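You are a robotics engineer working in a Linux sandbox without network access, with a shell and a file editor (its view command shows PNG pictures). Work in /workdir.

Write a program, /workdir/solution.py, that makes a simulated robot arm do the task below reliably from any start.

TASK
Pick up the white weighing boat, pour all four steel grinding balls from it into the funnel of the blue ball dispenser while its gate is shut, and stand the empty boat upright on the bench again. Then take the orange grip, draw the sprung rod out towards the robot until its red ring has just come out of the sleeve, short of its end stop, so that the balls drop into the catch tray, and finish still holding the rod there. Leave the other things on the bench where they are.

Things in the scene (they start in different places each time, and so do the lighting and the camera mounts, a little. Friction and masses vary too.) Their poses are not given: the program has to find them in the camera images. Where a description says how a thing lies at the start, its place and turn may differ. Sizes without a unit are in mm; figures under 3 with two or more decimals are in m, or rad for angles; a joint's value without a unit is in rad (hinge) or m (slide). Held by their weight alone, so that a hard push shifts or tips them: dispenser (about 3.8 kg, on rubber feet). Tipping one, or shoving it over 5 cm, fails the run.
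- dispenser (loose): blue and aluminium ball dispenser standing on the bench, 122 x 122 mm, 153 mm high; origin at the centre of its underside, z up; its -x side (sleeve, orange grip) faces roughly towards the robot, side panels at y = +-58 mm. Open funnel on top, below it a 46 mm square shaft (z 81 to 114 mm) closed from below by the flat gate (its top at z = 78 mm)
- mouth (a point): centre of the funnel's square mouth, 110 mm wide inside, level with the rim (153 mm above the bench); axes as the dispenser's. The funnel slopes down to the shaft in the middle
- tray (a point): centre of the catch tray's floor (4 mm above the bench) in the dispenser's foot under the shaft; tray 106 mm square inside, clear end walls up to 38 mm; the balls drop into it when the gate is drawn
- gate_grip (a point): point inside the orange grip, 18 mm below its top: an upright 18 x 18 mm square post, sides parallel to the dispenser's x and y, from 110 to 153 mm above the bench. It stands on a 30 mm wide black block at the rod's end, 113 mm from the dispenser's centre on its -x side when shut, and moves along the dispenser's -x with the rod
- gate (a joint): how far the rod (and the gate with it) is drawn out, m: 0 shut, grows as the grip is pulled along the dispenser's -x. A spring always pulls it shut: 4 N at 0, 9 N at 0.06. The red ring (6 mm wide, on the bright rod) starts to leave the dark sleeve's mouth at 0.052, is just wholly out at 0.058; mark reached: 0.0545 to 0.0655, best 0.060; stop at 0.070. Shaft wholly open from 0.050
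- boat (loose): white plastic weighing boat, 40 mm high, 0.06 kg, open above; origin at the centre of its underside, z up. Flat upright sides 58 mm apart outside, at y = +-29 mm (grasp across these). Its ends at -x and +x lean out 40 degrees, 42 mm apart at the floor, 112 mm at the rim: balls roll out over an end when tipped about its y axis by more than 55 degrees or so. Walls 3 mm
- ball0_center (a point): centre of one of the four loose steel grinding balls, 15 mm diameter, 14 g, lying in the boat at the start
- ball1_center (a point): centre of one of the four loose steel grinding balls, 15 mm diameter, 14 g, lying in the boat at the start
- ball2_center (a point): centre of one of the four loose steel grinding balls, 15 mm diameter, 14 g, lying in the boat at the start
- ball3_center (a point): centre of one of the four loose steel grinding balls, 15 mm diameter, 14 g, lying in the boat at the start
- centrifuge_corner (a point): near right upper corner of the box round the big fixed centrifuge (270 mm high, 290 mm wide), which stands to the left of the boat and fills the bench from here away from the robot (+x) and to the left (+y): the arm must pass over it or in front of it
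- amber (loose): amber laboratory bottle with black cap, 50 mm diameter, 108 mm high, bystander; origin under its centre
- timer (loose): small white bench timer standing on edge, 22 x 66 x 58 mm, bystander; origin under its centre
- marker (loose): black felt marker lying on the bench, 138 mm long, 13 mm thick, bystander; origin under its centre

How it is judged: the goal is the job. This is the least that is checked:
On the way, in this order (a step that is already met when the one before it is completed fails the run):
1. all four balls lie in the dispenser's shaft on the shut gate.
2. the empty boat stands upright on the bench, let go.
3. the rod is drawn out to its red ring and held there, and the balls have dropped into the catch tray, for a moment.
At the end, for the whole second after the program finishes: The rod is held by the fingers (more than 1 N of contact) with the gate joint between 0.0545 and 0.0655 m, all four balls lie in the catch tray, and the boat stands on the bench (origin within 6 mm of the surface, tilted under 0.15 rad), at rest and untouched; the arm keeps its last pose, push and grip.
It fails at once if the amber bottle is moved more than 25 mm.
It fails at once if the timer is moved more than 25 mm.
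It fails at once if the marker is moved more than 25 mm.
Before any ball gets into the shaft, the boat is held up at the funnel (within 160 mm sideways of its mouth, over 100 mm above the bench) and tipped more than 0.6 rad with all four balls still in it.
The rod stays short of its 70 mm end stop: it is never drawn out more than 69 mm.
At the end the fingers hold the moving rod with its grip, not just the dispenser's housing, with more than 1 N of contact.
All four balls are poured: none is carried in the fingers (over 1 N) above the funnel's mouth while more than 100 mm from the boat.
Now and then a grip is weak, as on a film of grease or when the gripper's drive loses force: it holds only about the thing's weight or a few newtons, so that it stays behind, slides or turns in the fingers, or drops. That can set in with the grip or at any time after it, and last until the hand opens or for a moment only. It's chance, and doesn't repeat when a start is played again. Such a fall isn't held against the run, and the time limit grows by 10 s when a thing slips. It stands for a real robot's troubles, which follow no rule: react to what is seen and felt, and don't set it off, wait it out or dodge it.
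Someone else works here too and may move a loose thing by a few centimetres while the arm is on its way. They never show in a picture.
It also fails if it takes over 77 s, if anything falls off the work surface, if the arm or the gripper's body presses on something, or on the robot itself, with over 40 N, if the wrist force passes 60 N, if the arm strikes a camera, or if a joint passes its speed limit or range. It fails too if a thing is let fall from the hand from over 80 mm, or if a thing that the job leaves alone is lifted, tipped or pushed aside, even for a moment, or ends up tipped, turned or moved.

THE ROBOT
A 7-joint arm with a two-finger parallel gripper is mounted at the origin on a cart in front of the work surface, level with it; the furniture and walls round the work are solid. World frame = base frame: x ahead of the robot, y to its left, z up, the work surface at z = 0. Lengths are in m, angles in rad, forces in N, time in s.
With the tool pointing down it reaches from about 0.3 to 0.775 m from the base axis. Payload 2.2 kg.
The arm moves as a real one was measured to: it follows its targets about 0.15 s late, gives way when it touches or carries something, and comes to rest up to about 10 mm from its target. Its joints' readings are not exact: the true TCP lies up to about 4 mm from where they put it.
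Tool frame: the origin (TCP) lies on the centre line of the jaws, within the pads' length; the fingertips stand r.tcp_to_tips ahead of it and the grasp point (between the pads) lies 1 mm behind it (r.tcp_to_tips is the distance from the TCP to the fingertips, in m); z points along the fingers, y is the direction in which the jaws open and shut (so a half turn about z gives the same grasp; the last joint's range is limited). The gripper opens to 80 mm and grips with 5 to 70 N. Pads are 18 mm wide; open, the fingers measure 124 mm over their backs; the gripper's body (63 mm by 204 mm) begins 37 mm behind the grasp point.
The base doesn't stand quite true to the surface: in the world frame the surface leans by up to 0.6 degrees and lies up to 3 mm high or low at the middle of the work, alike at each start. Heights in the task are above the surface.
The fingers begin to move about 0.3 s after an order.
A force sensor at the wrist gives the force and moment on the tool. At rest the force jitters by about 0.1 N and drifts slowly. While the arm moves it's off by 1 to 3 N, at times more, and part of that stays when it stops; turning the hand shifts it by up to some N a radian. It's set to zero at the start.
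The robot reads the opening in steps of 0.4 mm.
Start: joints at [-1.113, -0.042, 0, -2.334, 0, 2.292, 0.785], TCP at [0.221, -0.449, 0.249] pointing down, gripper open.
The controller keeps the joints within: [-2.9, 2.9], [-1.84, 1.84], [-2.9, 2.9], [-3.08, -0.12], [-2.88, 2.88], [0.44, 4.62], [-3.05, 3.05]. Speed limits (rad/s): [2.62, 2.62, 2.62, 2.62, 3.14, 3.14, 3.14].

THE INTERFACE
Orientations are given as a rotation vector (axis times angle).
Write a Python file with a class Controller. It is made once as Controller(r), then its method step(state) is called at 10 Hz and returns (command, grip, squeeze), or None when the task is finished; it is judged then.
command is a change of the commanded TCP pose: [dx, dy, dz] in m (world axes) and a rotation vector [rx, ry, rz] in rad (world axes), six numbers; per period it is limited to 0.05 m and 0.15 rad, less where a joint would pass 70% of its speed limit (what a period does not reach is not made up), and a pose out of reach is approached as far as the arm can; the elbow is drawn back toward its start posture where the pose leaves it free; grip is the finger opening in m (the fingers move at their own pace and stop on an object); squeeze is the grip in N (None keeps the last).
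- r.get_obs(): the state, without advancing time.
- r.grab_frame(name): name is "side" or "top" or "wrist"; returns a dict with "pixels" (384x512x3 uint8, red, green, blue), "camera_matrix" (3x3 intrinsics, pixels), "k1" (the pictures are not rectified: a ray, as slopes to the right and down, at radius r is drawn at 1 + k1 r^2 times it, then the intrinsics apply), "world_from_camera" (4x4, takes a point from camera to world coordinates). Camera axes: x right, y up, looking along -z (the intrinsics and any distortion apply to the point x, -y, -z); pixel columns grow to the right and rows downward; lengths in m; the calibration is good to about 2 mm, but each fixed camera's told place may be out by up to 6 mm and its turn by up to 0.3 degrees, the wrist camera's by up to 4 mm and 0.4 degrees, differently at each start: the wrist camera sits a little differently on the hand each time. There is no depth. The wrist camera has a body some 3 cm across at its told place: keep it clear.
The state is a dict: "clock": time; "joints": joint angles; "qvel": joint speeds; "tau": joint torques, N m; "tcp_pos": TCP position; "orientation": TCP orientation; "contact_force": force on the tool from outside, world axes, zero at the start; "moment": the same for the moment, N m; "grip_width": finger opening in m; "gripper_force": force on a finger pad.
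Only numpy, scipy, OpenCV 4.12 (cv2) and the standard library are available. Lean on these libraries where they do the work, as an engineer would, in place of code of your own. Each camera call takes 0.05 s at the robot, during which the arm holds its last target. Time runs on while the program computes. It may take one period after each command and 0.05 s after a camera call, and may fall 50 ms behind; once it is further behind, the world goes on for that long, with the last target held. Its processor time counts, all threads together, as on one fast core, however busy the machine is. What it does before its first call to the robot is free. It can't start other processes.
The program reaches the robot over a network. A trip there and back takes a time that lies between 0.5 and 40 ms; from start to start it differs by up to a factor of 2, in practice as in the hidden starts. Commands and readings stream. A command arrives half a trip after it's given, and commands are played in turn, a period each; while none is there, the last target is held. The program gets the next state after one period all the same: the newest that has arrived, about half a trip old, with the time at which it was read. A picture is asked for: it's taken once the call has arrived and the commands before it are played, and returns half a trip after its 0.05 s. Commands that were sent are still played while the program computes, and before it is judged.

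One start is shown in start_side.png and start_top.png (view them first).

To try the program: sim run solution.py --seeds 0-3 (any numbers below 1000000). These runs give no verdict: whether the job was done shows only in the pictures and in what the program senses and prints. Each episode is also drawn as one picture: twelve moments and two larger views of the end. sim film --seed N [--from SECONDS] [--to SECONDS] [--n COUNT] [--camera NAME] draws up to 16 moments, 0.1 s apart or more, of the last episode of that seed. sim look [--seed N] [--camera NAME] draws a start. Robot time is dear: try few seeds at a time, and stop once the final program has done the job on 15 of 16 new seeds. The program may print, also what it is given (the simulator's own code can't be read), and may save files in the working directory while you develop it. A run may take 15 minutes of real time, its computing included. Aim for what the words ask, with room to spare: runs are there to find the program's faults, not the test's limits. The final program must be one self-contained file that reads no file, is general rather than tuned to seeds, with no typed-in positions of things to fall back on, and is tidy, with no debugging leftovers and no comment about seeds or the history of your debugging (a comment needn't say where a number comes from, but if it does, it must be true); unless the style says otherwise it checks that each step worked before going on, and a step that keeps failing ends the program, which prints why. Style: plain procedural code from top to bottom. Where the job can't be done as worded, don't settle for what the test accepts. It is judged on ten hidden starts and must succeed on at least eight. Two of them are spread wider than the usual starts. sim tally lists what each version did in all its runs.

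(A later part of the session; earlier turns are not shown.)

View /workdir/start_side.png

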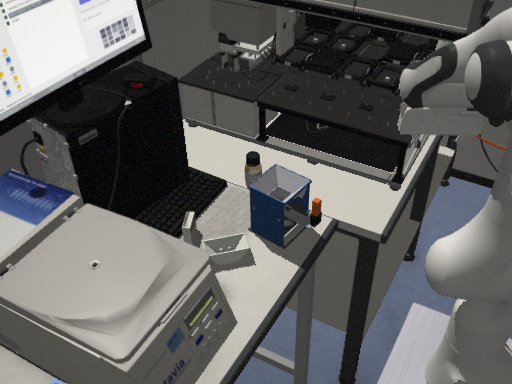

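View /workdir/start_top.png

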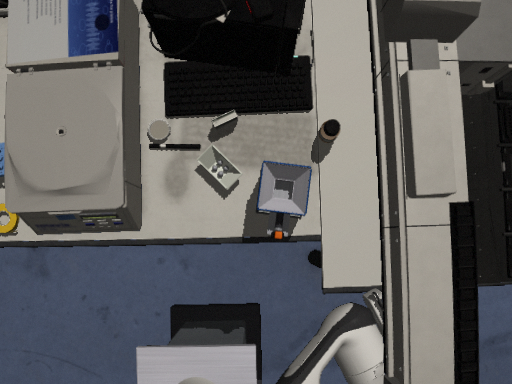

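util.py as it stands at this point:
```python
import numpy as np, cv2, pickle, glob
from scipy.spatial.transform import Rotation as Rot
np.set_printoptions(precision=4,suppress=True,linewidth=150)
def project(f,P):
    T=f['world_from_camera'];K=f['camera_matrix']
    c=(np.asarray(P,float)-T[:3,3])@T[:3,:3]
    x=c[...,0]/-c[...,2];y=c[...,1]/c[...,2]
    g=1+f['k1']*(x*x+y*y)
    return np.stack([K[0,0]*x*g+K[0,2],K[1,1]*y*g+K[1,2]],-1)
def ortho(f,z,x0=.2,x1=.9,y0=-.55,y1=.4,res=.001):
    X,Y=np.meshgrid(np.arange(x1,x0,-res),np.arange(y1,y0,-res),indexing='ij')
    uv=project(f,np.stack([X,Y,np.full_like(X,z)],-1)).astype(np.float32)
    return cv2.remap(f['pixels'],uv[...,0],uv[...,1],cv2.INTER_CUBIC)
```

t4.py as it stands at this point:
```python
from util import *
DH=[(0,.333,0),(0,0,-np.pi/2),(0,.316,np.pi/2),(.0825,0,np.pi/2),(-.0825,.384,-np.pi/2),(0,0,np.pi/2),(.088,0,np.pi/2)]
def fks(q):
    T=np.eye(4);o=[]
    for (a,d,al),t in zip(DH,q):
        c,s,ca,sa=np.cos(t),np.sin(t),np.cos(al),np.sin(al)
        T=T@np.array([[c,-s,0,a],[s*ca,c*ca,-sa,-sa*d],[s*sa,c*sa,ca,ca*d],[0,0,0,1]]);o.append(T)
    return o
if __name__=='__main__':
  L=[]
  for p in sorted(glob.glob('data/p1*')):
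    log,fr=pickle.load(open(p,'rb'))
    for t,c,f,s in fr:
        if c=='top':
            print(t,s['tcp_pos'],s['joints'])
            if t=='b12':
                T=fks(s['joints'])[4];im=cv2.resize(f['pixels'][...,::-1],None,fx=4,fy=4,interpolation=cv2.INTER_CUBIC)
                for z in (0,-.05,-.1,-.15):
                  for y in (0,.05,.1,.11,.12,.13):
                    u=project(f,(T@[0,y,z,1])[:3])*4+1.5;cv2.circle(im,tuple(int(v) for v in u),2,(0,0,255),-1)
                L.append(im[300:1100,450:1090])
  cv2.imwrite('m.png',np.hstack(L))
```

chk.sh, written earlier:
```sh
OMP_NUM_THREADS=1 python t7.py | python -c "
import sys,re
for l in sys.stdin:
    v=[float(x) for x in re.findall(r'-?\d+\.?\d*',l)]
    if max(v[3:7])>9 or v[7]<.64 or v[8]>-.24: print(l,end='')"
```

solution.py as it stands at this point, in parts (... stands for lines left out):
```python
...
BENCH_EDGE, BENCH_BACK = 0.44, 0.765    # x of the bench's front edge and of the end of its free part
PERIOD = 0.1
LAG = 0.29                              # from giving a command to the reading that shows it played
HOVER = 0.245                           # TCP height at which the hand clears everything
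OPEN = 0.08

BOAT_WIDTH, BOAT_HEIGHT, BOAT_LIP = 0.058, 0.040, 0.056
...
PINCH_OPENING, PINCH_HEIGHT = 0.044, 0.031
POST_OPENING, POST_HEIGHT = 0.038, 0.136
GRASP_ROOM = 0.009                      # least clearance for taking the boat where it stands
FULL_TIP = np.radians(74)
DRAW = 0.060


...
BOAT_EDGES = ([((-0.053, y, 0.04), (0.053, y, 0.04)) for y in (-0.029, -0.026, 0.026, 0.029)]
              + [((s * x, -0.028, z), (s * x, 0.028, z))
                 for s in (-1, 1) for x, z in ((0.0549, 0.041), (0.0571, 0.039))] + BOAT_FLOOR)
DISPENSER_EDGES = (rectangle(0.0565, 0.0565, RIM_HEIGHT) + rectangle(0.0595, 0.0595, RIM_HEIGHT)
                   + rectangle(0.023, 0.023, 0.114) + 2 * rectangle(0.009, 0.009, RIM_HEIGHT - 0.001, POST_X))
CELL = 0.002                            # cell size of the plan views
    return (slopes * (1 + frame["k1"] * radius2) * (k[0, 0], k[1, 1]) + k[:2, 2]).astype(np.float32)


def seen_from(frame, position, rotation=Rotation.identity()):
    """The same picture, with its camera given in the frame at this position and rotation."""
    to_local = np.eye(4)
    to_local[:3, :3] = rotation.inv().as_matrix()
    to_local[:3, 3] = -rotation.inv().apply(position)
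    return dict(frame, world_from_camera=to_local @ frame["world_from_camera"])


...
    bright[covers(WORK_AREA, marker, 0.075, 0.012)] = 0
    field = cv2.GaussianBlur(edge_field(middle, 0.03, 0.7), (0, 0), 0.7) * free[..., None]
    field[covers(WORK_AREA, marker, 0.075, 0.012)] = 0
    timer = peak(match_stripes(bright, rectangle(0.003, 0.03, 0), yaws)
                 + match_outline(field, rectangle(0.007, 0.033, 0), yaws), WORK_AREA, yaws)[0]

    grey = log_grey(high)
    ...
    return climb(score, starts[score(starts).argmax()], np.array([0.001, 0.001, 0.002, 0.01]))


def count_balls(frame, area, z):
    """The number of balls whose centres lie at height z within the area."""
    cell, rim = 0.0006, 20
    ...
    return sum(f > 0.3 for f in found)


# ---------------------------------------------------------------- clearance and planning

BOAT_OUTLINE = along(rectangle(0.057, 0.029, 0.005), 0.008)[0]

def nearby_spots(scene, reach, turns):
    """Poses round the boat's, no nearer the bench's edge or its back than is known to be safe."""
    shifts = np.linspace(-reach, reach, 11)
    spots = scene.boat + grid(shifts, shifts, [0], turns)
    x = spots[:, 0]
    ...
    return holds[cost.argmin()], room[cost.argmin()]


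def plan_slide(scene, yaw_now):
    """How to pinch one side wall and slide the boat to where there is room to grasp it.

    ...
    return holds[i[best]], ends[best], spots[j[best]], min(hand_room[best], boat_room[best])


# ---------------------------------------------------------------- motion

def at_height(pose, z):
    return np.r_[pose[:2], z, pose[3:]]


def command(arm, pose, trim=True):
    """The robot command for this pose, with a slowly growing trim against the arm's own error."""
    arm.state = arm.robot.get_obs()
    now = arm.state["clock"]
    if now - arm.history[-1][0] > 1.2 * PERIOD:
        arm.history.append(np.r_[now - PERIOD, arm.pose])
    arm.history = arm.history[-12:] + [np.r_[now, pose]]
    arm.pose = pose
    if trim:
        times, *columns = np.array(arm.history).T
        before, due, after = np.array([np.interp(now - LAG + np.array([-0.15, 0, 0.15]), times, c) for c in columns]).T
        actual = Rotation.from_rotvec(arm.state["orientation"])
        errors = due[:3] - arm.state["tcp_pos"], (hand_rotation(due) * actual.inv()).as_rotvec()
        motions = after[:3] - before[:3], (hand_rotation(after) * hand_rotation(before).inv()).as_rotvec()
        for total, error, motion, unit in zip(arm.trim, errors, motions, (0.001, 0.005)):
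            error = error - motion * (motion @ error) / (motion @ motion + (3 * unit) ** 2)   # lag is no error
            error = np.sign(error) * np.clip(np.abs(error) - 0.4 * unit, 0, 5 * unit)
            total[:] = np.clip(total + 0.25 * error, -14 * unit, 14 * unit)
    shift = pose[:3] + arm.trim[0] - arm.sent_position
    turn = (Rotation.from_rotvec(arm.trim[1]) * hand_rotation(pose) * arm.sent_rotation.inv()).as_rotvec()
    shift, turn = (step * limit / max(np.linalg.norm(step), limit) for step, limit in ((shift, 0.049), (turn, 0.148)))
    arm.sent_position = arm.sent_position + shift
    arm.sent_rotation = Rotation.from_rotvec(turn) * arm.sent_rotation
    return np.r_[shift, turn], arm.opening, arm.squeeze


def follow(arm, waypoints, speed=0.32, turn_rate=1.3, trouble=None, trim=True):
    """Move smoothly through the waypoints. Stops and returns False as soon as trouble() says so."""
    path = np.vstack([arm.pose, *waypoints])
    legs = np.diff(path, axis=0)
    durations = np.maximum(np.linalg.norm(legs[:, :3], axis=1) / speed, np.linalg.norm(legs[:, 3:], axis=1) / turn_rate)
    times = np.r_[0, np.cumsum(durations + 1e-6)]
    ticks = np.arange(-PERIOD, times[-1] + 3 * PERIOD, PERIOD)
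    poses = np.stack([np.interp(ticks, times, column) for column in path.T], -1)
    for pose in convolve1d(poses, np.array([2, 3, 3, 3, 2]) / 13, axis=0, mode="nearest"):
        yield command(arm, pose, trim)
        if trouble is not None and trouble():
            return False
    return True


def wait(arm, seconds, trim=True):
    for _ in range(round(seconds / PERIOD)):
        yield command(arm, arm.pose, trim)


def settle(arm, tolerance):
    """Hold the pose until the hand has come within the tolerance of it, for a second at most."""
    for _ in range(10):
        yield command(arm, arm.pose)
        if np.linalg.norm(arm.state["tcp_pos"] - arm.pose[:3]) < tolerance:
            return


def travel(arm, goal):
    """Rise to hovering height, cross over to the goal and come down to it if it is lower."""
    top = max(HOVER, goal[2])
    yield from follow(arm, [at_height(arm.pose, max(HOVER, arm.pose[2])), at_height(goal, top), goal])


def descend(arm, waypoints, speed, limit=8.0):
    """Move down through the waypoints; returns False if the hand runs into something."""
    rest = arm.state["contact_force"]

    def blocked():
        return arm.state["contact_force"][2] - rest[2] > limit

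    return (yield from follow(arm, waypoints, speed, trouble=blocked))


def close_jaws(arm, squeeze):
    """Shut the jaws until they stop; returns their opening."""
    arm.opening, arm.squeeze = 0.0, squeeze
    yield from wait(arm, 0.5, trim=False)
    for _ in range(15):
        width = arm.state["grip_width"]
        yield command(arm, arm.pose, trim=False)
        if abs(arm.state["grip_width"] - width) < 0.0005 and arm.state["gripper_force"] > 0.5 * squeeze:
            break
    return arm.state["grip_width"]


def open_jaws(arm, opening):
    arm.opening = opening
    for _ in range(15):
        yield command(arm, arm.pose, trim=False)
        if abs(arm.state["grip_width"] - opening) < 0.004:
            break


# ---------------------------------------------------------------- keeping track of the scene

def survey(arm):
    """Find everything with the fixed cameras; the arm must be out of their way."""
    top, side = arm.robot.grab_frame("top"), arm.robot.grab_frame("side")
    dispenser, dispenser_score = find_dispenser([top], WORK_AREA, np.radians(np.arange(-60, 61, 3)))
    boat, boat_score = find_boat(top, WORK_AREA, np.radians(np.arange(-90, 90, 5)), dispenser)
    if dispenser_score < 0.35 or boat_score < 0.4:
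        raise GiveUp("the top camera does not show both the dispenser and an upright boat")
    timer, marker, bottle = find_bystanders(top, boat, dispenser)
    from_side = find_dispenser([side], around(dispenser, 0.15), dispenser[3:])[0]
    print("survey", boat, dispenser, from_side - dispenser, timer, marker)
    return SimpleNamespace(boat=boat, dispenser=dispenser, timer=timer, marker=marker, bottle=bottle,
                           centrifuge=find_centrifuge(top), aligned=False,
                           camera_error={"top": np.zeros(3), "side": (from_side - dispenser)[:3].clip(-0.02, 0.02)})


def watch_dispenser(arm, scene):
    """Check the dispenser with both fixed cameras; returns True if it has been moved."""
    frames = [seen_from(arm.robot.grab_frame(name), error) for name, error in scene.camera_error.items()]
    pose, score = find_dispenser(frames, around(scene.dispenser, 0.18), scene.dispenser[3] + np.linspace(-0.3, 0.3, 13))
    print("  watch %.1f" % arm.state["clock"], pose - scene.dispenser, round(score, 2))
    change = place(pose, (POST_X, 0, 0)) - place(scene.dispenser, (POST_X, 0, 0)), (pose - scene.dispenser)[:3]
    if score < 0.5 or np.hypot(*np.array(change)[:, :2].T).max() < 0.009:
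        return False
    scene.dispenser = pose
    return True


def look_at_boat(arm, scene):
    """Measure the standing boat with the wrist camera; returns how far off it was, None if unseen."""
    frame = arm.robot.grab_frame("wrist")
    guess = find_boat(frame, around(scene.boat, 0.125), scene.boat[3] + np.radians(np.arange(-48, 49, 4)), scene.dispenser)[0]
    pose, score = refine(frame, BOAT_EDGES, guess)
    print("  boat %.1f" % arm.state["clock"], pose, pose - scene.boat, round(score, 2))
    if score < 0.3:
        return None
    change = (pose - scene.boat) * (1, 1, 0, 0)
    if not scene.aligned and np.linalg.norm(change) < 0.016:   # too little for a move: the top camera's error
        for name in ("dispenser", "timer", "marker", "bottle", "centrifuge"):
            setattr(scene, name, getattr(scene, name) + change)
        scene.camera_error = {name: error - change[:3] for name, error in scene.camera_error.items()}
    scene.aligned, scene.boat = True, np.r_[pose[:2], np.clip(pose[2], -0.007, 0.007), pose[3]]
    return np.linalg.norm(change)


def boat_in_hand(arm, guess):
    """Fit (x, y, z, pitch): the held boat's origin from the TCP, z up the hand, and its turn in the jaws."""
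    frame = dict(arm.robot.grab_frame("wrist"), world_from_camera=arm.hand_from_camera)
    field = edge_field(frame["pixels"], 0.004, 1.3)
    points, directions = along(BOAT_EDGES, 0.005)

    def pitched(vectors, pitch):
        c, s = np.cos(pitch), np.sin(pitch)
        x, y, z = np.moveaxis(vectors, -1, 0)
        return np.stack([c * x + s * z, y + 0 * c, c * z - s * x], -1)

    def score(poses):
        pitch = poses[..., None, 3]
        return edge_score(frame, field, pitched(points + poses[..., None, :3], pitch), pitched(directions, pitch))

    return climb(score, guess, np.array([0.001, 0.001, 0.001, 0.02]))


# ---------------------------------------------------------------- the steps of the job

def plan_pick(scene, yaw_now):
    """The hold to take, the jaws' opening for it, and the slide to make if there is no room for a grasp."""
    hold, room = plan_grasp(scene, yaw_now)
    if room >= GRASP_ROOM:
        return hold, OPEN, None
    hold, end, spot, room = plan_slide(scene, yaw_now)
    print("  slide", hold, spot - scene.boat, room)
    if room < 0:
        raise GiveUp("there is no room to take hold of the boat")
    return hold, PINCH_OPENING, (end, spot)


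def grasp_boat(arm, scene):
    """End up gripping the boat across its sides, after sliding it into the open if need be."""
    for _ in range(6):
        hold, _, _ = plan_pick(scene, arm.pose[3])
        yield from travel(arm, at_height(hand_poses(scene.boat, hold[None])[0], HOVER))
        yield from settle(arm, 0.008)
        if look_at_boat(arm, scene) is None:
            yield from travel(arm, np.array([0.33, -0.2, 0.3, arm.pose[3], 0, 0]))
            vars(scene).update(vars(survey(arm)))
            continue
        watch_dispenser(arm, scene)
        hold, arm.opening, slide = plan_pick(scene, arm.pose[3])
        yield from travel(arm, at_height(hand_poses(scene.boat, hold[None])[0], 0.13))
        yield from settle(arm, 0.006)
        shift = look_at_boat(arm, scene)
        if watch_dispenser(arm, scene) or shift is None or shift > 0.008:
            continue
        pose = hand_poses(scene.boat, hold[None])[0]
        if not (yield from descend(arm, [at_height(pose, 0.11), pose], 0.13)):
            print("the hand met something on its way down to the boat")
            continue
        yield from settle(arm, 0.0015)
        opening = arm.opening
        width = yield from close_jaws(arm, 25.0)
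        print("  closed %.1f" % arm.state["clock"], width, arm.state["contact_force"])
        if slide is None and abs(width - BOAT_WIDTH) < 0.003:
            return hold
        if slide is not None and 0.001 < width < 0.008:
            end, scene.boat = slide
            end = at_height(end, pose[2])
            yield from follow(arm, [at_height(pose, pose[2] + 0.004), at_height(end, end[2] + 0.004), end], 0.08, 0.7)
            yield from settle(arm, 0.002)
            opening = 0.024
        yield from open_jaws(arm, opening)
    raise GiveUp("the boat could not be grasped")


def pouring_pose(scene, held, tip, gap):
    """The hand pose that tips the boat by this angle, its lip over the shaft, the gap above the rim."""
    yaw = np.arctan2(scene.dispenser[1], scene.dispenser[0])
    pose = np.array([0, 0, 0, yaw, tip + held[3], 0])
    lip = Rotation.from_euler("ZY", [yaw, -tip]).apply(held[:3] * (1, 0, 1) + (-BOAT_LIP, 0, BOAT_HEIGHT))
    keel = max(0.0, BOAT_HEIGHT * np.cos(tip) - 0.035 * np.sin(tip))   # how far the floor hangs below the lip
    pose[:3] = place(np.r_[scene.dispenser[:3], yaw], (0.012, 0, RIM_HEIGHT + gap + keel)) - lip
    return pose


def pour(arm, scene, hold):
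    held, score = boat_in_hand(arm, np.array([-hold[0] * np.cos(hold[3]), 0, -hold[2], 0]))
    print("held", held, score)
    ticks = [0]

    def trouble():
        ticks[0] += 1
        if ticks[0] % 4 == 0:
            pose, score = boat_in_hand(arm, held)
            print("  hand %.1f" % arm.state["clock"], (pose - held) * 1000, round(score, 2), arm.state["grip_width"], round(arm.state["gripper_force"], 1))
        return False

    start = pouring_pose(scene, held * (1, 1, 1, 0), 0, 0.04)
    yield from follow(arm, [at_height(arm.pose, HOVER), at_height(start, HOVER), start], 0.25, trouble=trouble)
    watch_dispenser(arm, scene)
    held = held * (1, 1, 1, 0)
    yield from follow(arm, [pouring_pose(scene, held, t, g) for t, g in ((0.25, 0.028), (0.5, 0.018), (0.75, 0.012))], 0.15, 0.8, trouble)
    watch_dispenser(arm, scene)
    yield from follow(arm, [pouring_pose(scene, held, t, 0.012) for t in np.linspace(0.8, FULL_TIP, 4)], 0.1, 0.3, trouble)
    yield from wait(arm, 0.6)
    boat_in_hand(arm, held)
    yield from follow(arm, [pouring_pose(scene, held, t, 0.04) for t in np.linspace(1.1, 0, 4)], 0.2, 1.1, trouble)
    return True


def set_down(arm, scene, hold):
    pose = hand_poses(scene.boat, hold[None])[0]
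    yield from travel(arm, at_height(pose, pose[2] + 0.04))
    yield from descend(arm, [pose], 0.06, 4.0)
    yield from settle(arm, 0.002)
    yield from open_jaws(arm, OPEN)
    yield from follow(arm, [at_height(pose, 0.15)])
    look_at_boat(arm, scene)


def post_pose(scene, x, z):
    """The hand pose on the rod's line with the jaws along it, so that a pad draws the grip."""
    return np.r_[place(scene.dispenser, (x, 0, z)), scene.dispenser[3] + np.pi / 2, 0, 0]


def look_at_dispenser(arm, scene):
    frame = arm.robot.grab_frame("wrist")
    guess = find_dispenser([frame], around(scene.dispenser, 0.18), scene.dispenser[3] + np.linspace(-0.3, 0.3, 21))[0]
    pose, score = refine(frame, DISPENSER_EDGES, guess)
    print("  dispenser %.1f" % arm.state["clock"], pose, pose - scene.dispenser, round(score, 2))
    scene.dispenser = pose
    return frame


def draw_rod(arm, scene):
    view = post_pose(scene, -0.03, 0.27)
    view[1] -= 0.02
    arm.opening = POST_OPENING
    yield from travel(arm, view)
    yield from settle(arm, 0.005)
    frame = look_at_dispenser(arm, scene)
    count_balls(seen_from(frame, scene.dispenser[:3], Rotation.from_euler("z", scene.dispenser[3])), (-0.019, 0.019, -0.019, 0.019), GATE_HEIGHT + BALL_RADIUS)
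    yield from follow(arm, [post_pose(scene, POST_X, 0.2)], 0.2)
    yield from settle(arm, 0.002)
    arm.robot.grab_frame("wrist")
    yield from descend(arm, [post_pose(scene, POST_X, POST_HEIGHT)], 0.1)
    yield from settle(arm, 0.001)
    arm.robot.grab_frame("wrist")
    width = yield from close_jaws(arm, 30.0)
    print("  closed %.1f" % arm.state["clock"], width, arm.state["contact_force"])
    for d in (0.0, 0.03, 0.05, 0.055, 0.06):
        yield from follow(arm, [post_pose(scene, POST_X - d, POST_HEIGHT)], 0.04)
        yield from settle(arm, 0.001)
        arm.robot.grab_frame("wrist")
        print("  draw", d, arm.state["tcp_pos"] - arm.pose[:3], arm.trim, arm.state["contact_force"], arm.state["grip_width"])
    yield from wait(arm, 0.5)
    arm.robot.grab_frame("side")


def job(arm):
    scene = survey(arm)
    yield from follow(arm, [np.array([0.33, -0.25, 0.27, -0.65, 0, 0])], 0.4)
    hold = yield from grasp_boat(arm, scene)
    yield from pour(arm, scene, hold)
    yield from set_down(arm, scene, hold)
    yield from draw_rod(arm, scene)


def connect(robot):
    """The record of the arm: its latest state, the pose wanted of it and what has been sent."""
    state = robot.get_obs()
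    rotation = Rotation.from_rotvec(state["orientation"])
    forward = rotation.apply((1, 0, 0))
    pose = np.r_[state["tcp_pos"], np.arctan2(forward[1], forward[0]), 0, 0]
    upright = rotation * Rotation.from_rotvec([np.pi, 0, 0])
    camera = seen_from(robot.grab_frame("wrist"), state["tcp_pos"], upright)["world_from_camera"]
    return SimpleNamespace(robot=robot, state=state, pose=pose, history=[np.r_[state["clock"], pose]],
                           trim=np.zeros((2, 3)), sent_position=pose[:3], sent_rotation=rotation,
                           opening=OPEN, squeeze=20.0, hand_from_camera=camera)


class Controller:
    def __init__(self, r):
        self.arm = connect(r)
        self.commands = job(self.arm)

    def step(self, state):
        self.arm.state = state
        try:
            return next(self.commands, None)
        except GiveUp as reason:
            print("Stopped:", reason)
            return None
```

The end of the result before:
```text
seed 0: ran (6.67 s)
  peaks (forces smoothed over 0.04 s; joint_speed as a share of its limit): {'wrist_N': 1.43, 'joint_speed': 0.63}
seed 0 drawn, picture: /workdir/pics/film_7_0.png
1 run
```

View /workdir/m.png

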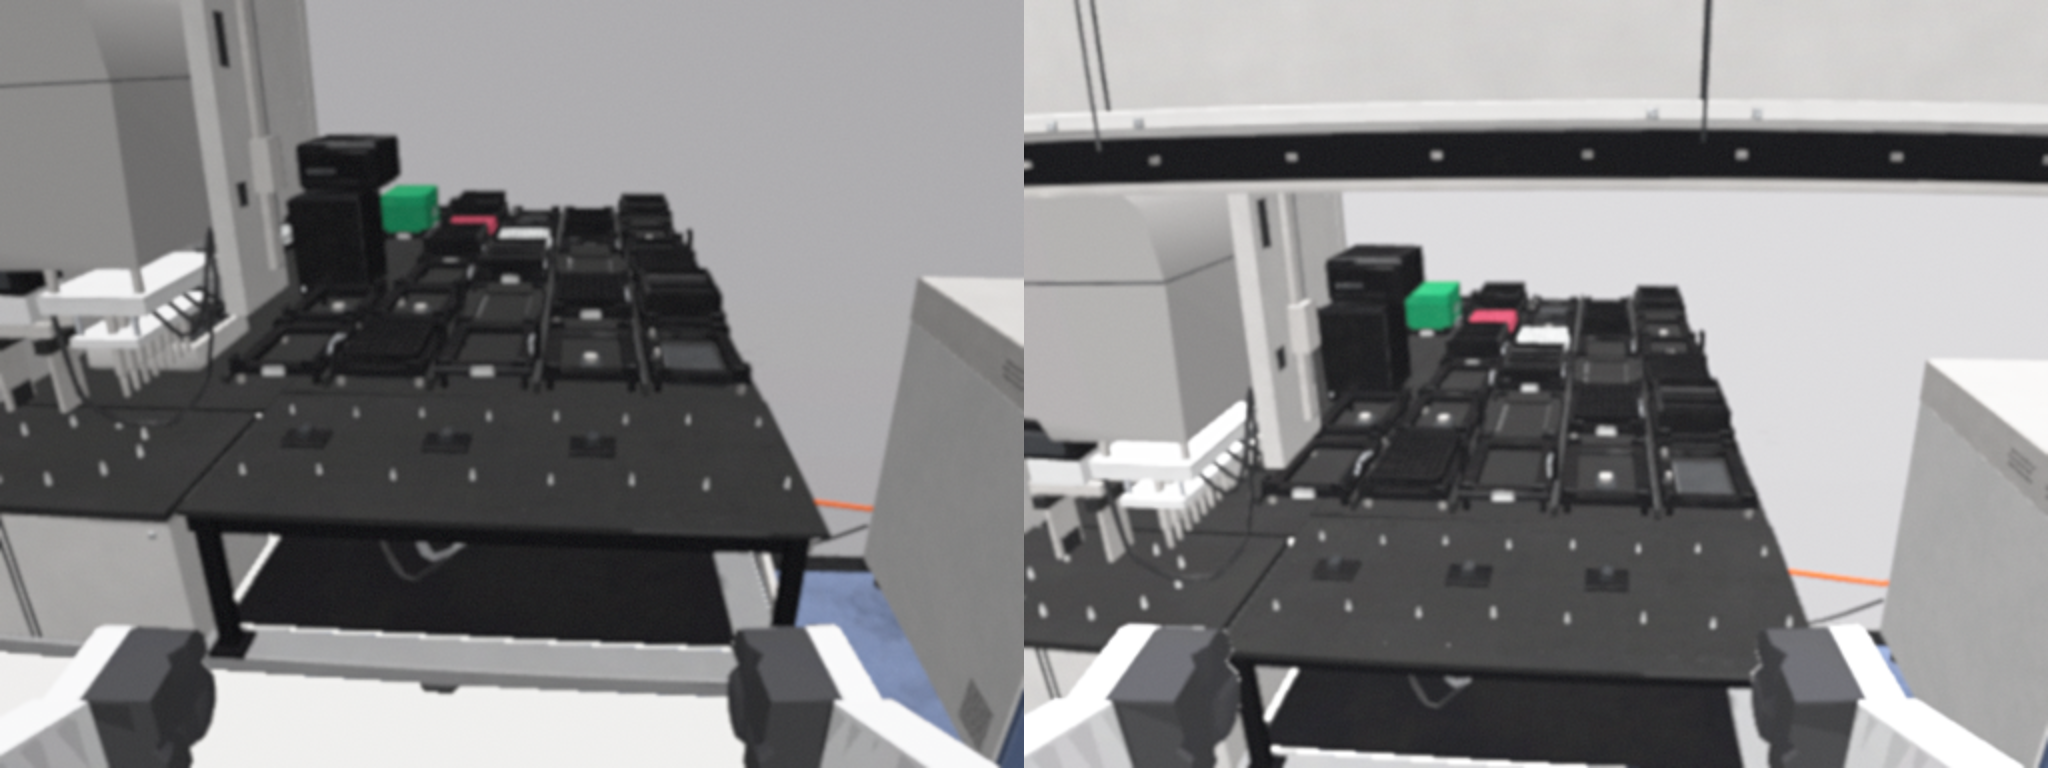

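```bash
cd /workdir; python - <<'E'
from util import *
from t4 import fks
log,fr=pickle.load(open('data/run_hood.pkl','rb'));a,b=fr[-2][2],fr[-1][2]
def ray(f,uv):
    n=cv2.undistortPoints(np.array([[uv]],float),f['camera_matrix'],np.array([f['k1'],0,0,0]))[0,0];T=f['world_from_camera'];return T[:3,3],T[:3,:3]@[n[0],-n[1],-1]
for v in(190,180,130):
  o,r=ray(b,(256,v/2));print(o,[(o+r*(y-o[1])/r[1]).round(3) for y in(-.35,-.375,-.4)])
o,r=ray(a,(256,0));print(o,[(o+r*(y-o[1])/r[1]).round(3) for y in(-.35,-.375,-.4)])
for u in (1154,1291,1437,1587,1742,1897): o,r=ray(b,((u-1024)/2,78));print((o+r*(-.375-o[1])/r[1]))
log,fr=pickle.load(open('data/run_0.pkl','rb'))
print([T[:3,3] for T in fks(log[0][0]['joints'])])
E
```

```text
[ 0.483  -0.0631  0.5791] [array([ 0.508, -0.35 ,  0.554]), array([ 0.51 , -0.375,  0.552]), array([ 0.512, -0.4  ,  0.55 ])]
[ 0.483  -0.0631  0.5791] [array([ 0.508, -0.35 ,  0.558]), array([ 0.51 , -0.375,  0.556]), array([ 0.512, -0.4  ,  0.554])]
[ 0.483  -0.0631  0.5791] [array([ 0.508, -0.35 ,  0.576]), array([ 0.51 , -0.375,  0.575]), array([ 0.512, -0.4  ,  0.575])]
[ 0.4861 -0.0725  0.4881] [array([ 0.511, -0.35 ,  0.509]), array([ 0.514, -0.375,  0.511]), array([ 0.516, -0.4  ,  0.513])]
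[ 0.6719 -0.375   0.5665]
[ 0.6114 -0.375   0.5656]
[ 0.5502 -0.375   0.5652]
[ 0.4897 -0.375   0.5653]
[ 0.4286 -0.375   0.5659]
[ 0.3679 -0.375   0.567 ]
[array([0.   , 0.   , 0.333]), array([0.   , 0.   , 0.333]), array([-0.0059,  0.0121,  0.6487]), array([ 0.0305, -0.0619,  0.6522]), array([ 0.1818, -0.369 ,  0.4597]), array([ 0.1818, -0.369 ,  0.4597]), array([ 0.2207, -0.4479,  0.4595])]
```

```bash
cd /workdir; python - <<'E'
s=open('solution.py').read()
s=s[:s.index('# ---------------------------------------------------------------- motion')]
s=s.replace('''HOVER = 0.245                           # TCP height at which the hand clears everything
''','''PARKED = np.array([0.25, -0.35, 0.22, -0.95, 0, 0])   # a hand pose out of the fixed cameras' way
''').replace('FULL_TIP = np.radians(74)\nDRAW = 0.060','FULL_TIP, MOST_HAND_TIP = np.radians(72), np.radians(80)\nRING_SHOWS, RING_WIDTH, DRAW = 0.052, 0.006, 0.060')
s=s.replace('''    timer = peak(match_stripes(bright, rectangle(0.003, 0.03, 0), yaws)
                 + match_outline(field, rectangle(0.007, 0.033, 0), yaws), WORK_AREA, yaws)[0]''','''    outline = rectangle(0.007, 0.033, 0)
    timer = peak(match_stripes(bright, rectangle(0.003, 0.03, 0), yaws)
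                 + match_outline(field, outline + 2 * outline[1::2], yaws), WORK_AREA, yaws)[0]''')
a=s.index('def count_balls');b=s.index('# ---------------------------------------------------------------- clearance')
s=s[:a]+'''def fit_held_boat(frame, guess, reach):
    """Fit the held boat's (x, y, z, pitch) within reach of the guess, in the frame of the hand pointing down.

    The pitch is the boat's turn in the jaws; x, y, z lead from the TCP to its origin, along its own axes.
    """
    small = cv2.resize(frame["pixels"].astype(np.float32), None, fx=0.25, fy=0.25, interpolation=cv2.INTER_AREA)
    matrix = frame["camera_matrix"] / 4 - [[0, 0, 0.375], [0, 0, 0.375], [0, 0, 0]]
    frame, field = dict(frame, camera_matrix=matrix), edge_field(small, 0.005, 0.6)
    points, directions = along(HELD_EDGES, 0.008)

    def pitched(vectors, pitch):
        c, s = np.cos(pitch), np.sin(pitch)
        x, y, z = np.moveaxis(vectors, -1, 0)
        return np.stack([c * x + s * z, y + 0 * c, c * z - s * x], -1)

    def score(poses):
        pitch = poses[..., None, 3]
        return edge_score(frame, field, pitched(points + poses[..., None, :3], pitch), pitched(directions, pitch))

    steps = np.array([0.0015, 0.001, 0.002, 0.04])
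    starts = guess + steps * grid(*(np.arange(-n, n + 1) for n in np.rint(reach / steps)))
    return climb(score, starts[score(starts).argmax()], steps / 2)


def count_balls(frame, pose, half_x, half_y, floor):
    """The number of balls on a level floor, with their centres within a rectangle at the pose."""
    cell, border = 0.0006, 20
    x, y = half_x + border * cell, half_y + border * cell
    view = plan_view(seen_from(frame, pose[:3], pose[3]), (-x, x, -y, y), floor + BALL_RADIUS, cell)
    scores = match_circle(edge_field(view, 0.004, 1.2), 1.02 * BALL_RADIUS, cell)[border:-border, border:-border].copy()
    found = []
    for _ in range(5):
        _, best, _, where = cv2.minMaxLoc(scores)
        found.append(round(best, 2))
        cv2.circle(scores, where, int(1.6 * BALL_RADIUS / cell), 0, -1)
    print("  balls", found)
    return sum(f > 0.3 for f in found[:4])


def ring_showing(frame, dispenser):
    """How much of the red ring's width is out of the sleeve."""
    cell = 0.0002
    view = plan_view(seen_from(frame, dispenser[:3], dispenser[3]), (-0.14, -0.08, -0.015, 0.015), 0.102, cell)
    red, green, blue = cv2.split(view)
    widths = ((red > 2.2 * green) & (red > 2.2 * blue) & (green - blue < 0.15 * red) & (red > 25)).sum(1)
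    return np.sort(widths)[-25] * cell


'''+s[b:]
s=s.replace('''def seen_from(frame, position, rotation=Rotation.identity()):
    """The same picture, with its camera given in the frame at this position and rotation."""
    to_local = np.eye(4)
    to_local[:3, :3] = rotation.inv().as_matrix()
    to_local[:3, 3] = -rotation.inv().apply(position)
''','''def seen_from(frame, position, yaw=0.0, rotation=Rotation.identity()):
    """The same picture, with its camera given in a frame at this position, turned by a yaw or a rotation."""
    to_local = np.eye(4)
    to_local[:3, :3] = (Rotation.from_euler("z", yaw) * rotation).inv().as_matrix()
    to_local[:3, 3] = -to_local[:3, :3] @ position
''')
s=s.replace('''DISPENSER_EDGES = (''','''HELD_EDGES = ([((-0.01, y, 0.04), (0.053, y, 0.04)) for y in (-0.029, -0.026, 0.026, 0.029)]
              + [((x, -0.029, z), (x, 0.029, z)) for x, z in ((0.0549, 0.041), (0.0571, 0.039))]
              + [((0.0216, y, 0.003), (0.053, y, 0.039)) for y in (-0.026, 0.026)]
              + rectangle(0.0216, 0.026, 0.003))
DISPENSER_EDGES = (''')
s=s.replace('''def plan_slide(''','''def plan_set_down(scene, held):
    """Where to stand the held boat, if possible where it stood: its pose and the hand's."""
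    spots, cost = nearby_spots(scene, 0.06, np.radians(np.arange(-30, 31, 15)))
    poses = hand_poses(spots, np.array([[-held[0], 0, -held[2], 0, 0]]))[:, 0]
    poses[:, 4] = held[3]
    best = np.argmin(cost + 2 * cramp(hand_clearance(poses, OPEN, scene), GRASP_ROOM) + 0.4 * (spots != scene.boat).any(1))
    return spots[best], poses[best]


def plan_slide(''').replace("shifts = np.linspace(-reach, reach, 11)","shifts = np.arange(-5, 6) * reach / 5")
s+='''# ---------------------------------------------------------------- motion

FREE, FIXED = np.eye(6), np.zeros((6, 6))   # the directions, of shift and of turn, in which the hand may be trimmed


def at_height(pose, z):
    return np.r_[pose[:2], z, pose[3:]]


def hovering(pose):
    """The pose at crossing height: over the centrifuge on the left, under the liquid handler's hood on the right."""
    return at_height(pose, np.interp(pose[1], (-0.3, -0.05), (0.215, 0.25)))


def command(arm, pose):
    """The robot command for this pose, with a slowly growing trim against the arm's own error."""
    arm.state = arm.robot.get_obs()
    now = arm.state["clock"]
    if now - arm.history[-1][0] > 1.2 * PERIOD:
        arm.history.append(np.r_[now - PERIOD, arm.pose])
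    arm.history = arm.history[-12:] + [np.r_[now, pose]]
    arm.pose = pose

    times, *columns = np.array(arm.history).T
    before, due, after = np.array([np.interp(now - LAG + np.array([-0.15, 0, 0.15]), times, c) for c in columns]).T
    actual = Rotation.from_rotvec(arm.state["orientation"])
    errors = due[:3] - arm.state["tcp_pos"], (hand_rotation(due) * actual.inv()).as_rotvec()
    motions = after[:3] - before[:3], (hand_rotation(after) * hand_rotation(before).inv()).as_rotvec()
    growth = []
    for error, motion, unit in zip(errors, motions, (0.001, 0.005)):
        error = error - motion * (motion @ error) / (motion @ motion + (3 * unit) ** 2)   # mere lag is no error
        growth.extend(0.25 * np.sign(error) * np.clip(np.abs(error) - 0.4 * unit, 0, 5 * unit))
    most = np.repeat((0.025, 0.08), 3)
    arm.trim = np.clip(arm.trim + arm.freedom @ growth, -most, most)

    shift = pose[:3] + arm.trim[:3] - arm.sent_position
    turn = (Rotation.from_rotvec(arm.trim[3:]) * hand_rotation(pose) * arm.sent_rotation.inv()).as_rotvec()
    shift, turn = (step * limit / max(np.linalg.norm(step), limit) for step, limit in ((shift, 0.049), (turn, 0.148)))
    arm.sent_position = arm.sent_position + shift
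    arm.sent_rotation = Rotation.from_rotvec(turn) * arm.sent_rotation
    return np.r_[shift, turn], arm.opening, arm.squeeze


def follow(arm, waypoints, speed=0.3, turn_rate=1.3, trouble=None):
    """Move smoothly through the waypoints. Stops and returns False as soon as trouble() says so."""
    path = np.vstack([arm.pose, *waypoints])
    legs = np.diff(path, axis=0)
    durations = np.max([np.linalg.norm(legs[:, :3], axis=1) / speed, np.abs(legs[:, 2]) / 0.2,
                        np.linalg.norm(legs[:, 3:], axis=1) / turn_rate], axis=0)
    times = np.r_[0, np.cumsum(durations + 1e-6)]
    ticks = np.arange(-PERIOD, times[-1] + 3 * PERIOD, PERIOD)
    poses = np.stack([np.interp(ticks, times, column) for column in path.T], -1)
    for pose in convolve1d(poses, np.array([2, 3, 3, 3, 2]) / 13, axis=0, mode="nearest"):
        yield command(arm, pose)
        if trouble is not None and trouble():
            return False
    return True


def wait(arm, seconds):
    for _ in range(round(seconds / PERIOD)):
        yield command(arm, arm.pose)


def settle(arm, tolerance):
    """Hold the pose until the hand has come within the tolerance of it, for a second and a half at most."""
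    for _ in range(15):
        yield command(arm, arm.pose)
        if np.linalg.norm(arm.freedom[:3, :3] @ (arm.state["tcp_pos"] - arm.pose[:3])) < tolerance:
            return


def travel(arm, goal, speed=0.3, trouble=None):
    """Go to the goal by way of crossing height, unless it is straight above or below."""
    aside = np.hypot(*(goal - arm.pose)[:2]) > 0.012 or np.abs(goal - arm.pose)[3:].max() > 0.1
    waypoints = [hovering(arm.pose), hovering(goal), goal] if aside else [goal]
    return (yield from follow(arm, waypoints, speed, trouble=trouble))


def descend(arm, waypoints, speed):
    """Move down through the waypoints; stops and returns False if the hand runs into something."""
    rest = arm.state["contact_force"][2]
    if (yield from follow(arm, waypoints, speed, trouble=lambda: arm.state["contact_force"][2] > rest + 9)):
        return True
    yield command(arm, at_height(arm.pose, arm.state["tcp_pos"][2]))
    return False


def close_jaws(arm, squeeze):
    """Shut the jaws until they stop; returns their opening."""
    arm.opening, arm.squeeze, arm.freedom = 0.0, squeeze, FIXED
    yield from wait(arm, 0.5)
    for _ in range(15):
        width = arm.state["grip_width"]
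        yield command(arm, arm.pose)
        if abs(arm.state["grip_width"] - width) < 0.0005:
            break
    arm.freedom = FREE
    return arm.state["grip_width"]


def open_jaws(arm, opening):
    arm.opening, arm.freedom = opening, FIXED
    for _ in range(15):
        yield command(arm, arm.pose)
        if abs(arm.state["grip_width"] - opening) < 0.004:
            break
    arm.freedom = FREE


# ---------------------------------------------------------------- keeping track of the scene

def survey(arm):
    """Find everything with the fixed cameras; the arm must be out of their way."""
    top, side = arm.robot.grab_frame("top"), arm.robot.grab_frame("side")
    dispenser, dispenser_score = find_dispenser([top], WORK_AREA, np.radians(np.arange(-60, 61, 3)))
    boat, boat_score = find_boat(top, WORK_AREA, np.radians(np.arange(-90, 90, 5)), dispenser)
    if dispenser_score < 0.35 or boat_score < 0.4:
        raise GiveUp("the top camera does not show both the dispenser and an upright boat")
    timer, marker, bottle = find_bystanders(top, boat, dispenser)
    from_side = find_dispenser([side], around(dispenser, 0.15), dispenser[3:])[0]
    print("  survey", boat, dispenser, from_side - dispenser, timer, marker)
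    return SimpleNamespace(boat=boat, dispenser=dispenser, timer=timer, marker=marker, bottle=bottle,
                           centrifuge=find_centrifuge(top), aligned=False,
                           camera_error={"top": np.zeros(3), "side": (from_side - dispenser)[:3].clip(-0.02, 0.02)})


def survey_again(arm, scene):
    yield from travel(arm, PARKED)
    vars(scene).update(vars(survey(arm)))


def dispenser_moved(arm, scene):
    """Check the dispenser with both fixed cameras, and note where it is if it has been moved."""
    frames = [seen_from(arm.robot.grab_frame(name), error) for name, error in scene.camera_error.items()]
    pose, score = find_dispenser(frames, around(scene.dispenser, 0.18), scene.dispenser[3] + np.linspace(-0.3, 0.3, 13))
    print("  watch %.1f" % arm.state["clock"], pose - scene.dispenser, round(score, 2))
    marks = [(0, 0, 0), (POST_X, 0, 0)]
    change = place(pose, marks) - place(scene.dispenser, marks)
    if score < 0.7 or np.hypot(change[:, 0], change[:, 1]).max() < 0.009:
        return False
    scene.dispenser = pose
    return True


def look_at_boat(arm, scene):
    """Measure the standing boat with the wrist camera; returns the picture, or None if it shows no such boat."""
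    frame = arm.robot.grab_frame("wrist")
    yaws = scene.boat[3] + np.radians(np.arange(-48, 49, 4))
    pose, score = refine(frame, BOAT_EDGES, find_boat(frame, around(scene.boat, 0.125), yaws, scene.dispenser)[0])
    print("  boat %.1f" % arm.state["clock"], pose, pose - scene.boat, round(score, 2))
    if score < 0.3:
        return None
    change = (pose - scene.boat) * (1, 1, 0, 0)
    if not scene.aligned and np.linalg.norm(change) < 0.016:   # too little for a move: the top camera's error
        for name in ("dispenser", "timer", "marker", "bottle", "centrifuge"):
            setattr(scene, name, getattr(scene, name) + change)
        scene.camera_error = {name: error - change[:3] for name, error in scene.camera_error.items()}
    scene.aligned, scene.boat = True, np.r_[pose[:2], np.clip(pose[2], -0.007, 0.007), pose[3]]
    return frame


def look_at_dispenser(arm, scene):
    """Measure the dispenser with the wrist camera; returns the picture, or None if it is not made out."""
    frame = arm.robot.grab_frame("wrist")
    guess = find_dispenser([frame], around(scene.dispenser, 0.18), scene.dispenser[3] + np.linspace(-0.3, 0.3, 21))[0]
    pose, score = refine(frame, DISPENSER_EDGES, guess)
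    print("  dispenser %.1f" % arm.state["clock"], pose, pose - scene.dispenser, round(score, 2))
    if score < 0.25:
        return None
    scene.dispenser = pose
    return frame


def hand_view(arm):
    """A wrist picture, its camera given in the frame of the hand."""
    return dict(arm.robot.grab_frame("wrist"), world_from_camera=arm.hand_from_camera)


def boat_slipped(arm, grip):
    """Whether the boat has moved in the jaws; looks every third period and keeps the grip's record up to date."""
    if arm.state["grip_width"] < BOAT_WIDTH - 0.008:
        grip.lost = True
        return True
    grip.periods += 1
    if grip.periods % 3:
        return False
    frame = hand_view(arm)
    held, score = fit_held_boat(frame, grip.held, (0.006, 0, 0.006, 0.16))
    if score < 0.6 * grip.score:
        held, score = fit_held_boat(frame, grip.held - (0, 0, 0.006, 0), (0.018, 0, 0.014, 0.6))
    print("  hand %.1f" % arm.state["clock"], (held - grip.held) * 1000, round(score, 2), arm.state["grip_width"], round(arm.state["gripper_force"], 1))
    if score < 0.5 * grip.score or np.all(np.abs(held - grip.held) < (0.004, 1, 0.004, 0.08)):
        return False
    print("The boat has slipped in the jaws.")
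    grip.held, arm.squeeze = held, 60.0
    return True


# ---------------------------------------------------------------- the steps of the job

def plan_pick(scene, yaw_now):
    """The hold to take, the jaws' opening for it, and the slide to make if there is no room for a grasp."""
    hold, room = plan_grasp(scene, yaw_now)
    if room >= GRASP_ROOM:
        return hold, OPEN, None
    hold, end, spot, room = plan_slide(scene, yaw_now)
    print("  slide", hold, spot - scene.boat, room)
    if room < -0.003:
        raise GiveUp("there is no room to take hold of the boat")
    return hold, PINCH_OPENING, (end, spot)


def grasp_boat(arm, scene):
    """Grip the boat across its sides, after sliding it into the open if need be; returns the grip's record."""
    for _ in range(6):
        hold = plan_pick(scene, arm.pose[3])[0]
        yield from travel(arm, hovering(hand_poses(scene.boat, hold[None])[0]))
        yield from settle(arm, 0.01)
        if look_at_boat(arm, scene) is None:
            yield from survey_again(arm, scene)
            continue
        dispenser_moved(arm, scene)
        hold, arm.opening, slide = plan_pick(scene, arm.pose[3])
        planned_for = scene.boat

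        yield from travel(arm, at_height(hand_poses(scene.boat, hold[None])[0], 0.14))
        yield from settle(arm, 0.008)
        seen = look_at_boat(arm, scene)
        if dispenser_moved(arm, scene) or seen is None or np.hypot(*(scene.boat - planned_for)[:2]) > 0.009:
            continue
        pose = hand_poses(scene.boat, hold[None])[0]
        if not (yield from descend(arm, [at_height(pose, 0.12), pose], 0.11)):
            print("The hand met something on its way down to the boat.")
            continue
        yield from settle(arm, 0.002)

        opening = arm.opening
        width = yield from close_jaws(arm, 25.0)
        print("  closed %.1f" % arm.state["clock"], width, arm.state["contact_force"], arm.state["gripper_force"])
        if slide is None and abs(width - BOAT_WIDTH) < 0.003:
            expected = np.array([-hold[0] * np.cos(hold[3]), 0, -hold[2], 0])
            held, score = fit_held_boat(hand_view(arm), expected, (0.006, 0.006, 0.006, 0))
            print("  held", held, expected, score)
            scene.boat = np.r_[place(pose[:4], held[:3] * (1, 0, 1)), pose[3]]
            return SimpleNamespace(held=held, score=score, periods=0, lost=False)
        if slide is not None and 0.001 < width < 0.01:
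            end, scene.boat = slide
            raised = pose[2] + 0.004
            yield from follow(arm, [at_height(pose, raised), at_height(end, raised), at_height(end, pose[2])], 0.08, 0.7)
            yield from settle(arm, 0.003)
            opening = 0.024
        yield from open_jaws(arm, opening)
    raise GiveUp("the boat could not be grasped")


def pouring_pose(scene, held, tip):
    """The hand pose that tips the boat by this angle with its lip over the shaft, just clear of the rim."""
    yaw = np.arctan2(scene.dispenser[1], scene.dispenser[0])
    tip = min(tip, MOST_HAND_TIP - held[3])
    lip = Rotation.from_euler("ZY", [yaw, -tip]).apply(held[:3] * (1, 0, 1) + (-BOAT_LIP, 0, BOAT_HEIGHT))
    keel = max(0.0, BOAT_HEIGHT * np.cos(tip) - 0.035 * np.sin(tip))   # how far the floor hangs below the lip
    gap = np.interp(tip, (0, 0.75), (0.035, 0.014))
    position = place(np.r_[scene.dispenser[:3], yaw], (0.012, 0, RIM_HEIGHT + gap + keel)) - lip
    return np.r_[position, yaw, tip + held[3], 0]


def tip_boat(arm, scene, grip, goal, turn_rate):
    """Tip the boat over the funnel to the goal angle, allowing for any slip in the jaws on the way."""
    for _ in range(6):
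        tips = np.linspace(arm.pose[4] - grip.held[3], goal, 5)[1:]
        poses = [pouring_pose(scene, grip.held, tip) for tip in tips]
        if (yield from follow(arm, poses, 0.15, turn_rate, lambda: boat_slipped(arm, grip))) or grip.lost:
            return


def pour(arm, scene, grip):
    """Carry the boat to the funnel and tip it out; turns back if it slips on the way there."""
    if not (yield from travel(arm, pouring_pose(scene, grip.held, 0), 0.25, lambda: boat_slipped(arm, grip))):
        return
    if dispenser_moved(arm, scene):
        yield from follow(arm, [pouring_pose(scene, grip.held, 0)], 0.15)
    for goal, turn_rate in ((0.75, 0.8), (FULL_TIP, 0.3), (FULL_TIP, 0.3), (0.0, 1.1)):
        if not grip.lost:
            yield from tip_boat(arm, scene, grip, goal, turn_rate)


def set_down(arm, scene, grip):
    """Stand the boat on the bench, let go and draw back to where the wrist camera can see it."""
    for _ in range(6):
        if grip.lost:
            print("The boat is out of the jaws.")
            break
        spot, pose = plan_set_down(scene, grip.held)
        if arm.pose[2] < pose[2] + 0.06 or (yield from travel(arm, at_height(pose, pose[2] + 0.04), 0.3, lambda: boat_slipped(arm, grip))):
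            if (yield from descend(arm, [pose], 0.06)):
                yield from settle(arm, 0.0015)
            scene.boat = spot
            break
    yield from open_jaws(arm, OPEN)
    yield from follow(arm, [at_height(arm.pose, max(arm.pose[2], 0.16))])


def balls_in_standing_boat(arm, scene):
    """Check that the boat stands upright on the bench, and count the balls in it."""
    frame = look_at_boat(arm, scene)
    if frame is None:
        yield from survey_again(arm, scene)
        yield from travel(arm, hovering(hand_poses(scene.boat, plan_pick(scene, arm.pose[3])[0][None])[0]))
        yield from settle(arm, 0.01)
        frame = look_at_boat(arm, scene)
    if frame is None:
        raise GiveUp("the boat is not standing upright on the bench")
    return count_balls(frame, scene.boat, 0.021, 0.021, 0.003)


def check_shaft(arm, scene):
    """Look straight down the shaft, from slightly different places, until all four balls are seen on the gate."""
    for x, y in ((0, 0), (0.012, 0.015), (-0.012, -0.015)):
        view = np.r_[place(scene.dispenser, (x - 0.055, y + 0.01, 0.225)), scene.dispenser[3], 0.28, 0]
        yield from follow(arm, [hovering(arm.pose), view])
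        yield from settle(arm, 0.008)
        frame = look_at_dispenser(arm, scene)
        if frame is not None and count_balls(frame, scene.dispenser, 0.018, 0.018, GATE_HEIGHT) == 4:
            return
    raise GiveUp("fewer than four balls are to be seen in the dispenser's shaft")


def post_pose(scene, x, z):
    """The hand pose on the rod's line with the jaws along it, so that a pad bears on the grip."""
    return np.r_[place(scene.dispenser, (x, 0, z)), scene.dispenser[3] + np.pi / 2, 0, 0]


def grasp_post(arm, scene):
    """Take the orange grip; returns whether it is in the jaws."""
    arm.opening = POST_OPENING
    yield from follow(arm, [at_height(arm.pose, max(arm.pose[2], 0.205)), post_pose(scene, POST_X + 0.01, 0.205)], 0.2)
    yield from settle(arm, 0.004)
    if look_at_dispenser(arm, scene) is None:
        return False
    yield from follow(arm, [post_pose(scene, POST_X, 0.175)], 0.1)
    yield from settle(arm, 0.003)
    if not (yield from descend(arm, [post_pose(scene, POST_X, POST_HEIGHT)], 0.07)):
        return False
    yield from settle(arm, 0.0015)
    width = yield from close_jaws(arm, 35.0)
    print("  closed %.1f" % arm.state["clock"], width, arm.state["contact_force"], arm.state["gripper_force"])
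    return abs(width - 0.018) < 0.002


def draw_rod(arm, scene):
    """Draw the gripped rod to its mark, going by the red ring; returns whether it is held there."""
    outward = place(scene.dispenser * (0, 0, 0, 1), (-1, 0, 0))
    axis = np.r_[outward, 0, 0, 0]
    shut, width = arm.pose, arm.state["grip_width"]
    arm.freedom = np.outer(axis, axis)

    def slipped():
        return abs(arm.state["grip_width"] - width) > 0.0015

    def move_to(draw):
        if (yield from follow(arm, [shut + draw * axis], 0.035, trouble=slipped)):
            yield from settle(arm, 0.0008)
        ring = ring_showing(arm.robot.grab_frame("wrist"), scene.dispenser)
        print("  draw %.1f" % arm.state["clock"], draw, ring, (arm.state["tcp_pos"] - shut[:3]) @ outward, arm.state["contact_force"], arm.state["grip_width"], arm.state["gripper_force"])
        return ring

    draw = RING_SHOWS + RING_WIDTH / 2
    for _ in range(4):   # with the ring partly out, the rod's place is known
        ring = yield from move_to(draw)
        if slipped():
            break
        if 0.0008 < ring < RING_WIDTH - 0.001:
            ring = yield from move_to((arm.state["tcp_pos"] - shut[:3]) @ outward + DRAW - RING_SHOWS - ring)
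            yield from wait(arm, 0.6)
            if ring > RING_WIDTH - 0.001 and not slipped():
                return True
            break
        draw += 0.003 if ring < RING_WIDTH / 2 else -0.003
    yield from follow(arm, [shut + 0.004 * axis], 0.06)
    return False


def job(arm):
    scene = survey(arm)
    yield from follow(arm, [PARKED])

    for _ in range(4):
        grip = yield from grasp_boat(arm, scene)
        yield from pour(arm, scene, grip)
        yield from set_down(arm, scene, grip)
        if (yield from balls_in_standing_boat(arm, scene)) == 0:
            break
    else:
        raise GiveUp("there are still balls in the boat")
    yield from check_shaft(arm, scene)

    for _ in range(4):
        if (yield from grasp_post(arm, scene)) and (yield from draw_rod(arm, scene)):
            print("Done: the rod is held at its mark.")
            return
        print("The rod was not brought to its mark; letting go of it.")
        yield from open_jaws(arm, POST_OPENING)
    raise GiveUp("the rod could not be drawn to its mark")


def connect(robot):
    """The record of the arm: its latest state, the pose wanted of it and what has been sent."""
    state = robot.get_obs()
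    rotation = Rotation.from_rotvec(state["orientation"])
    forward = rotation.apply((1, 0, 0))
    pose = np.r_[state["tcp_pos"], np.arctan2(forward[1], forward[0]), 0, 0]
    upright = rotation * Rotation.from_rotvec([np.pi, 0, 0])
    camera = seen_from(robot.grab_frame("wrist"), state["tcp_pos"], rotation=upright)["world_from_camera"]
    return SimpleNamespace(robot=robot, state=state, pose=pose, history=[np.r_[state["clock"], pose]],
                           trim=np.zeros(6), freedom=FREE, sent_position=pose[:3], sent_rotation=rotation,
                           opening=OPEN, squeeze=20.0, hand_from_camera=camera)


class Controller:
    def __init__(self, r):
        self.arm = connect(r)
        self.commands = job(self.arm)

    def step(self, state):
        self.arm.state = state
        try:
            return next(self.commands, None)
        except GiveUp as reason:
            print("Stopped:", reason)
            return None
'''
open('solution.py','w').write(s)
E
sh chk.sh; cat > t9.py <<'E'
from util import *
import solution as S,time
log,fr=pickle.load(open('data/run_0.pkl','rb'))
f0,s0=fr[0][2],fr[0][3];up=Rot.from_rotvec(s0['orientation'])*Rot.from_rotvec([np.pi,0,0])
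cam=S.seen_from(f0,s0['tcp_pos'],rotation=up)['world_from_camera']
F=[dict(x[2],world_from_camera=cam) for x in fr if x[0]=='boat_in_hand']
h,sc=S.fit_held_boat(F[0],np.array([.008,0,-.023,0]),(.006,.006,.006,0));print(h,sc)
for f in F[::2]:
    t=time.process_time();a,s=S.fit_held_boat(f,h,(0.006,0,0.006,.16));t1=time.process_time();b,s2=S.fit_held_boat(f,h+[.008,0,0,.3],(0.018,0,0.014,.6));print((a-h)*1e3,round(s,2),(b-h)*1e3,round(s2,2),round(t1-t,3),round(time.process_time()-t1,3))
d=np.array([0.6063,-0.2097,0.0059,0.0928])
for x in fr:
    if x[0]=='draw_rod' and x[1]=='wrist': print(x[3]['clock'],S.ring_showing(x[2],d))
f=[x[2] for x in fr if x[0]=='draw_rod'][0];print(S.refine(f,S.DISPENSER_EDGES,S.find_dispenser([f],S.around(d,.18),d[3]+np.linspace(-.3,.3,21))[0]))
for x in fr:
    if x[0]=='look_at_boat': S.count_balls(x[2],np.array([0.68,-0.028,0.0045,-0.597]),.021,.021,.003)
E
OMP_NUM_THREADS=1 python t9.py
```

```text
1 1.03 0.73 [ 2.  0. 70.  0.] [ 0.724 -0.334] [0.462 0.132] 1.08 <<<
74 1.16 0.67 [0. 2. 3. 0.] [ 0.632 -0.312] [0.46  0.134] 1.03 
[ 0.0078 -0.0019 -0.0236 -0.0106] 0.5139653086662292
[ 0.0742  0.0198  0.0455 -0.0893] 0.51 [0.0438 0.0233 0.0594 1.5782] 0.51 0.013 0.242
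[-0.0347  0.0298 -0.2272 -4.9495] 0.5 [ 0.0257  0.0221 -0.0936 -1.7052] 0.5 0.013 0.163
[ 0.1262  0.0613 -0.0076  0.0017] 0.5 [0.0665 0.0506 0.0081 0.3603] 0.5 0.014 0.185
[ 0.1191  0.0468 -0.2507 -6.2937] 0.46 [ 0.072   0.0507 -0.2241 -7.0505] 0.46 0.015 0.162
[-0.0892  0.038  -0.113  -6.4583] 0.51 [  0.0135   0.0677  -0.2922 -12.6557] 0.51 0.015 0.2
[-0.1884  0.2034 -0.0702 -1.3489] 0.54 [-0.1236  0.1562 -0.144  -6.8845] 0.54 0.015 0.175
[-0.3684  0.1233  0.3939  4.1234] 0.6 [-0.3336  0.1487  0.2072  2.2443] 0.6 0.014 0.172
[-0.5248  0.124   0.5794  9.6351] 0.6 [-0.7181  0.1346  0.7125 16.6588] 0.6 0.014 0.168
[-0.192   0.1232  0.154  -1.8929] 0.57 [-0.1181  0.1373 -0.0259 -6.6431] 0.57 0.014 0.158
[-0.5594  0.0707  0.7834 13.9942] 0.61 [-0.6199  0.0767  0.7621 14.7749] 0.61 0.014 0.177
28.5917 0.0
30.7583 0.0
33.025 0.0
35.2833 0.0
37.3417 0.0
38.2083 0.0022
39.4667 0.0066
(array([ 0.6073, -0.2094,  0.0028,  0.0975]), np.float64(0.3468517178521774))
  balls [0.69, 0.67, 0.64, 0.61, 0.16]
  balls [0.83, 0.8, 0.66, 0.56, 0.19]
  balls [0.25, 0.25, 0.24, 0.23, 0.2]
```

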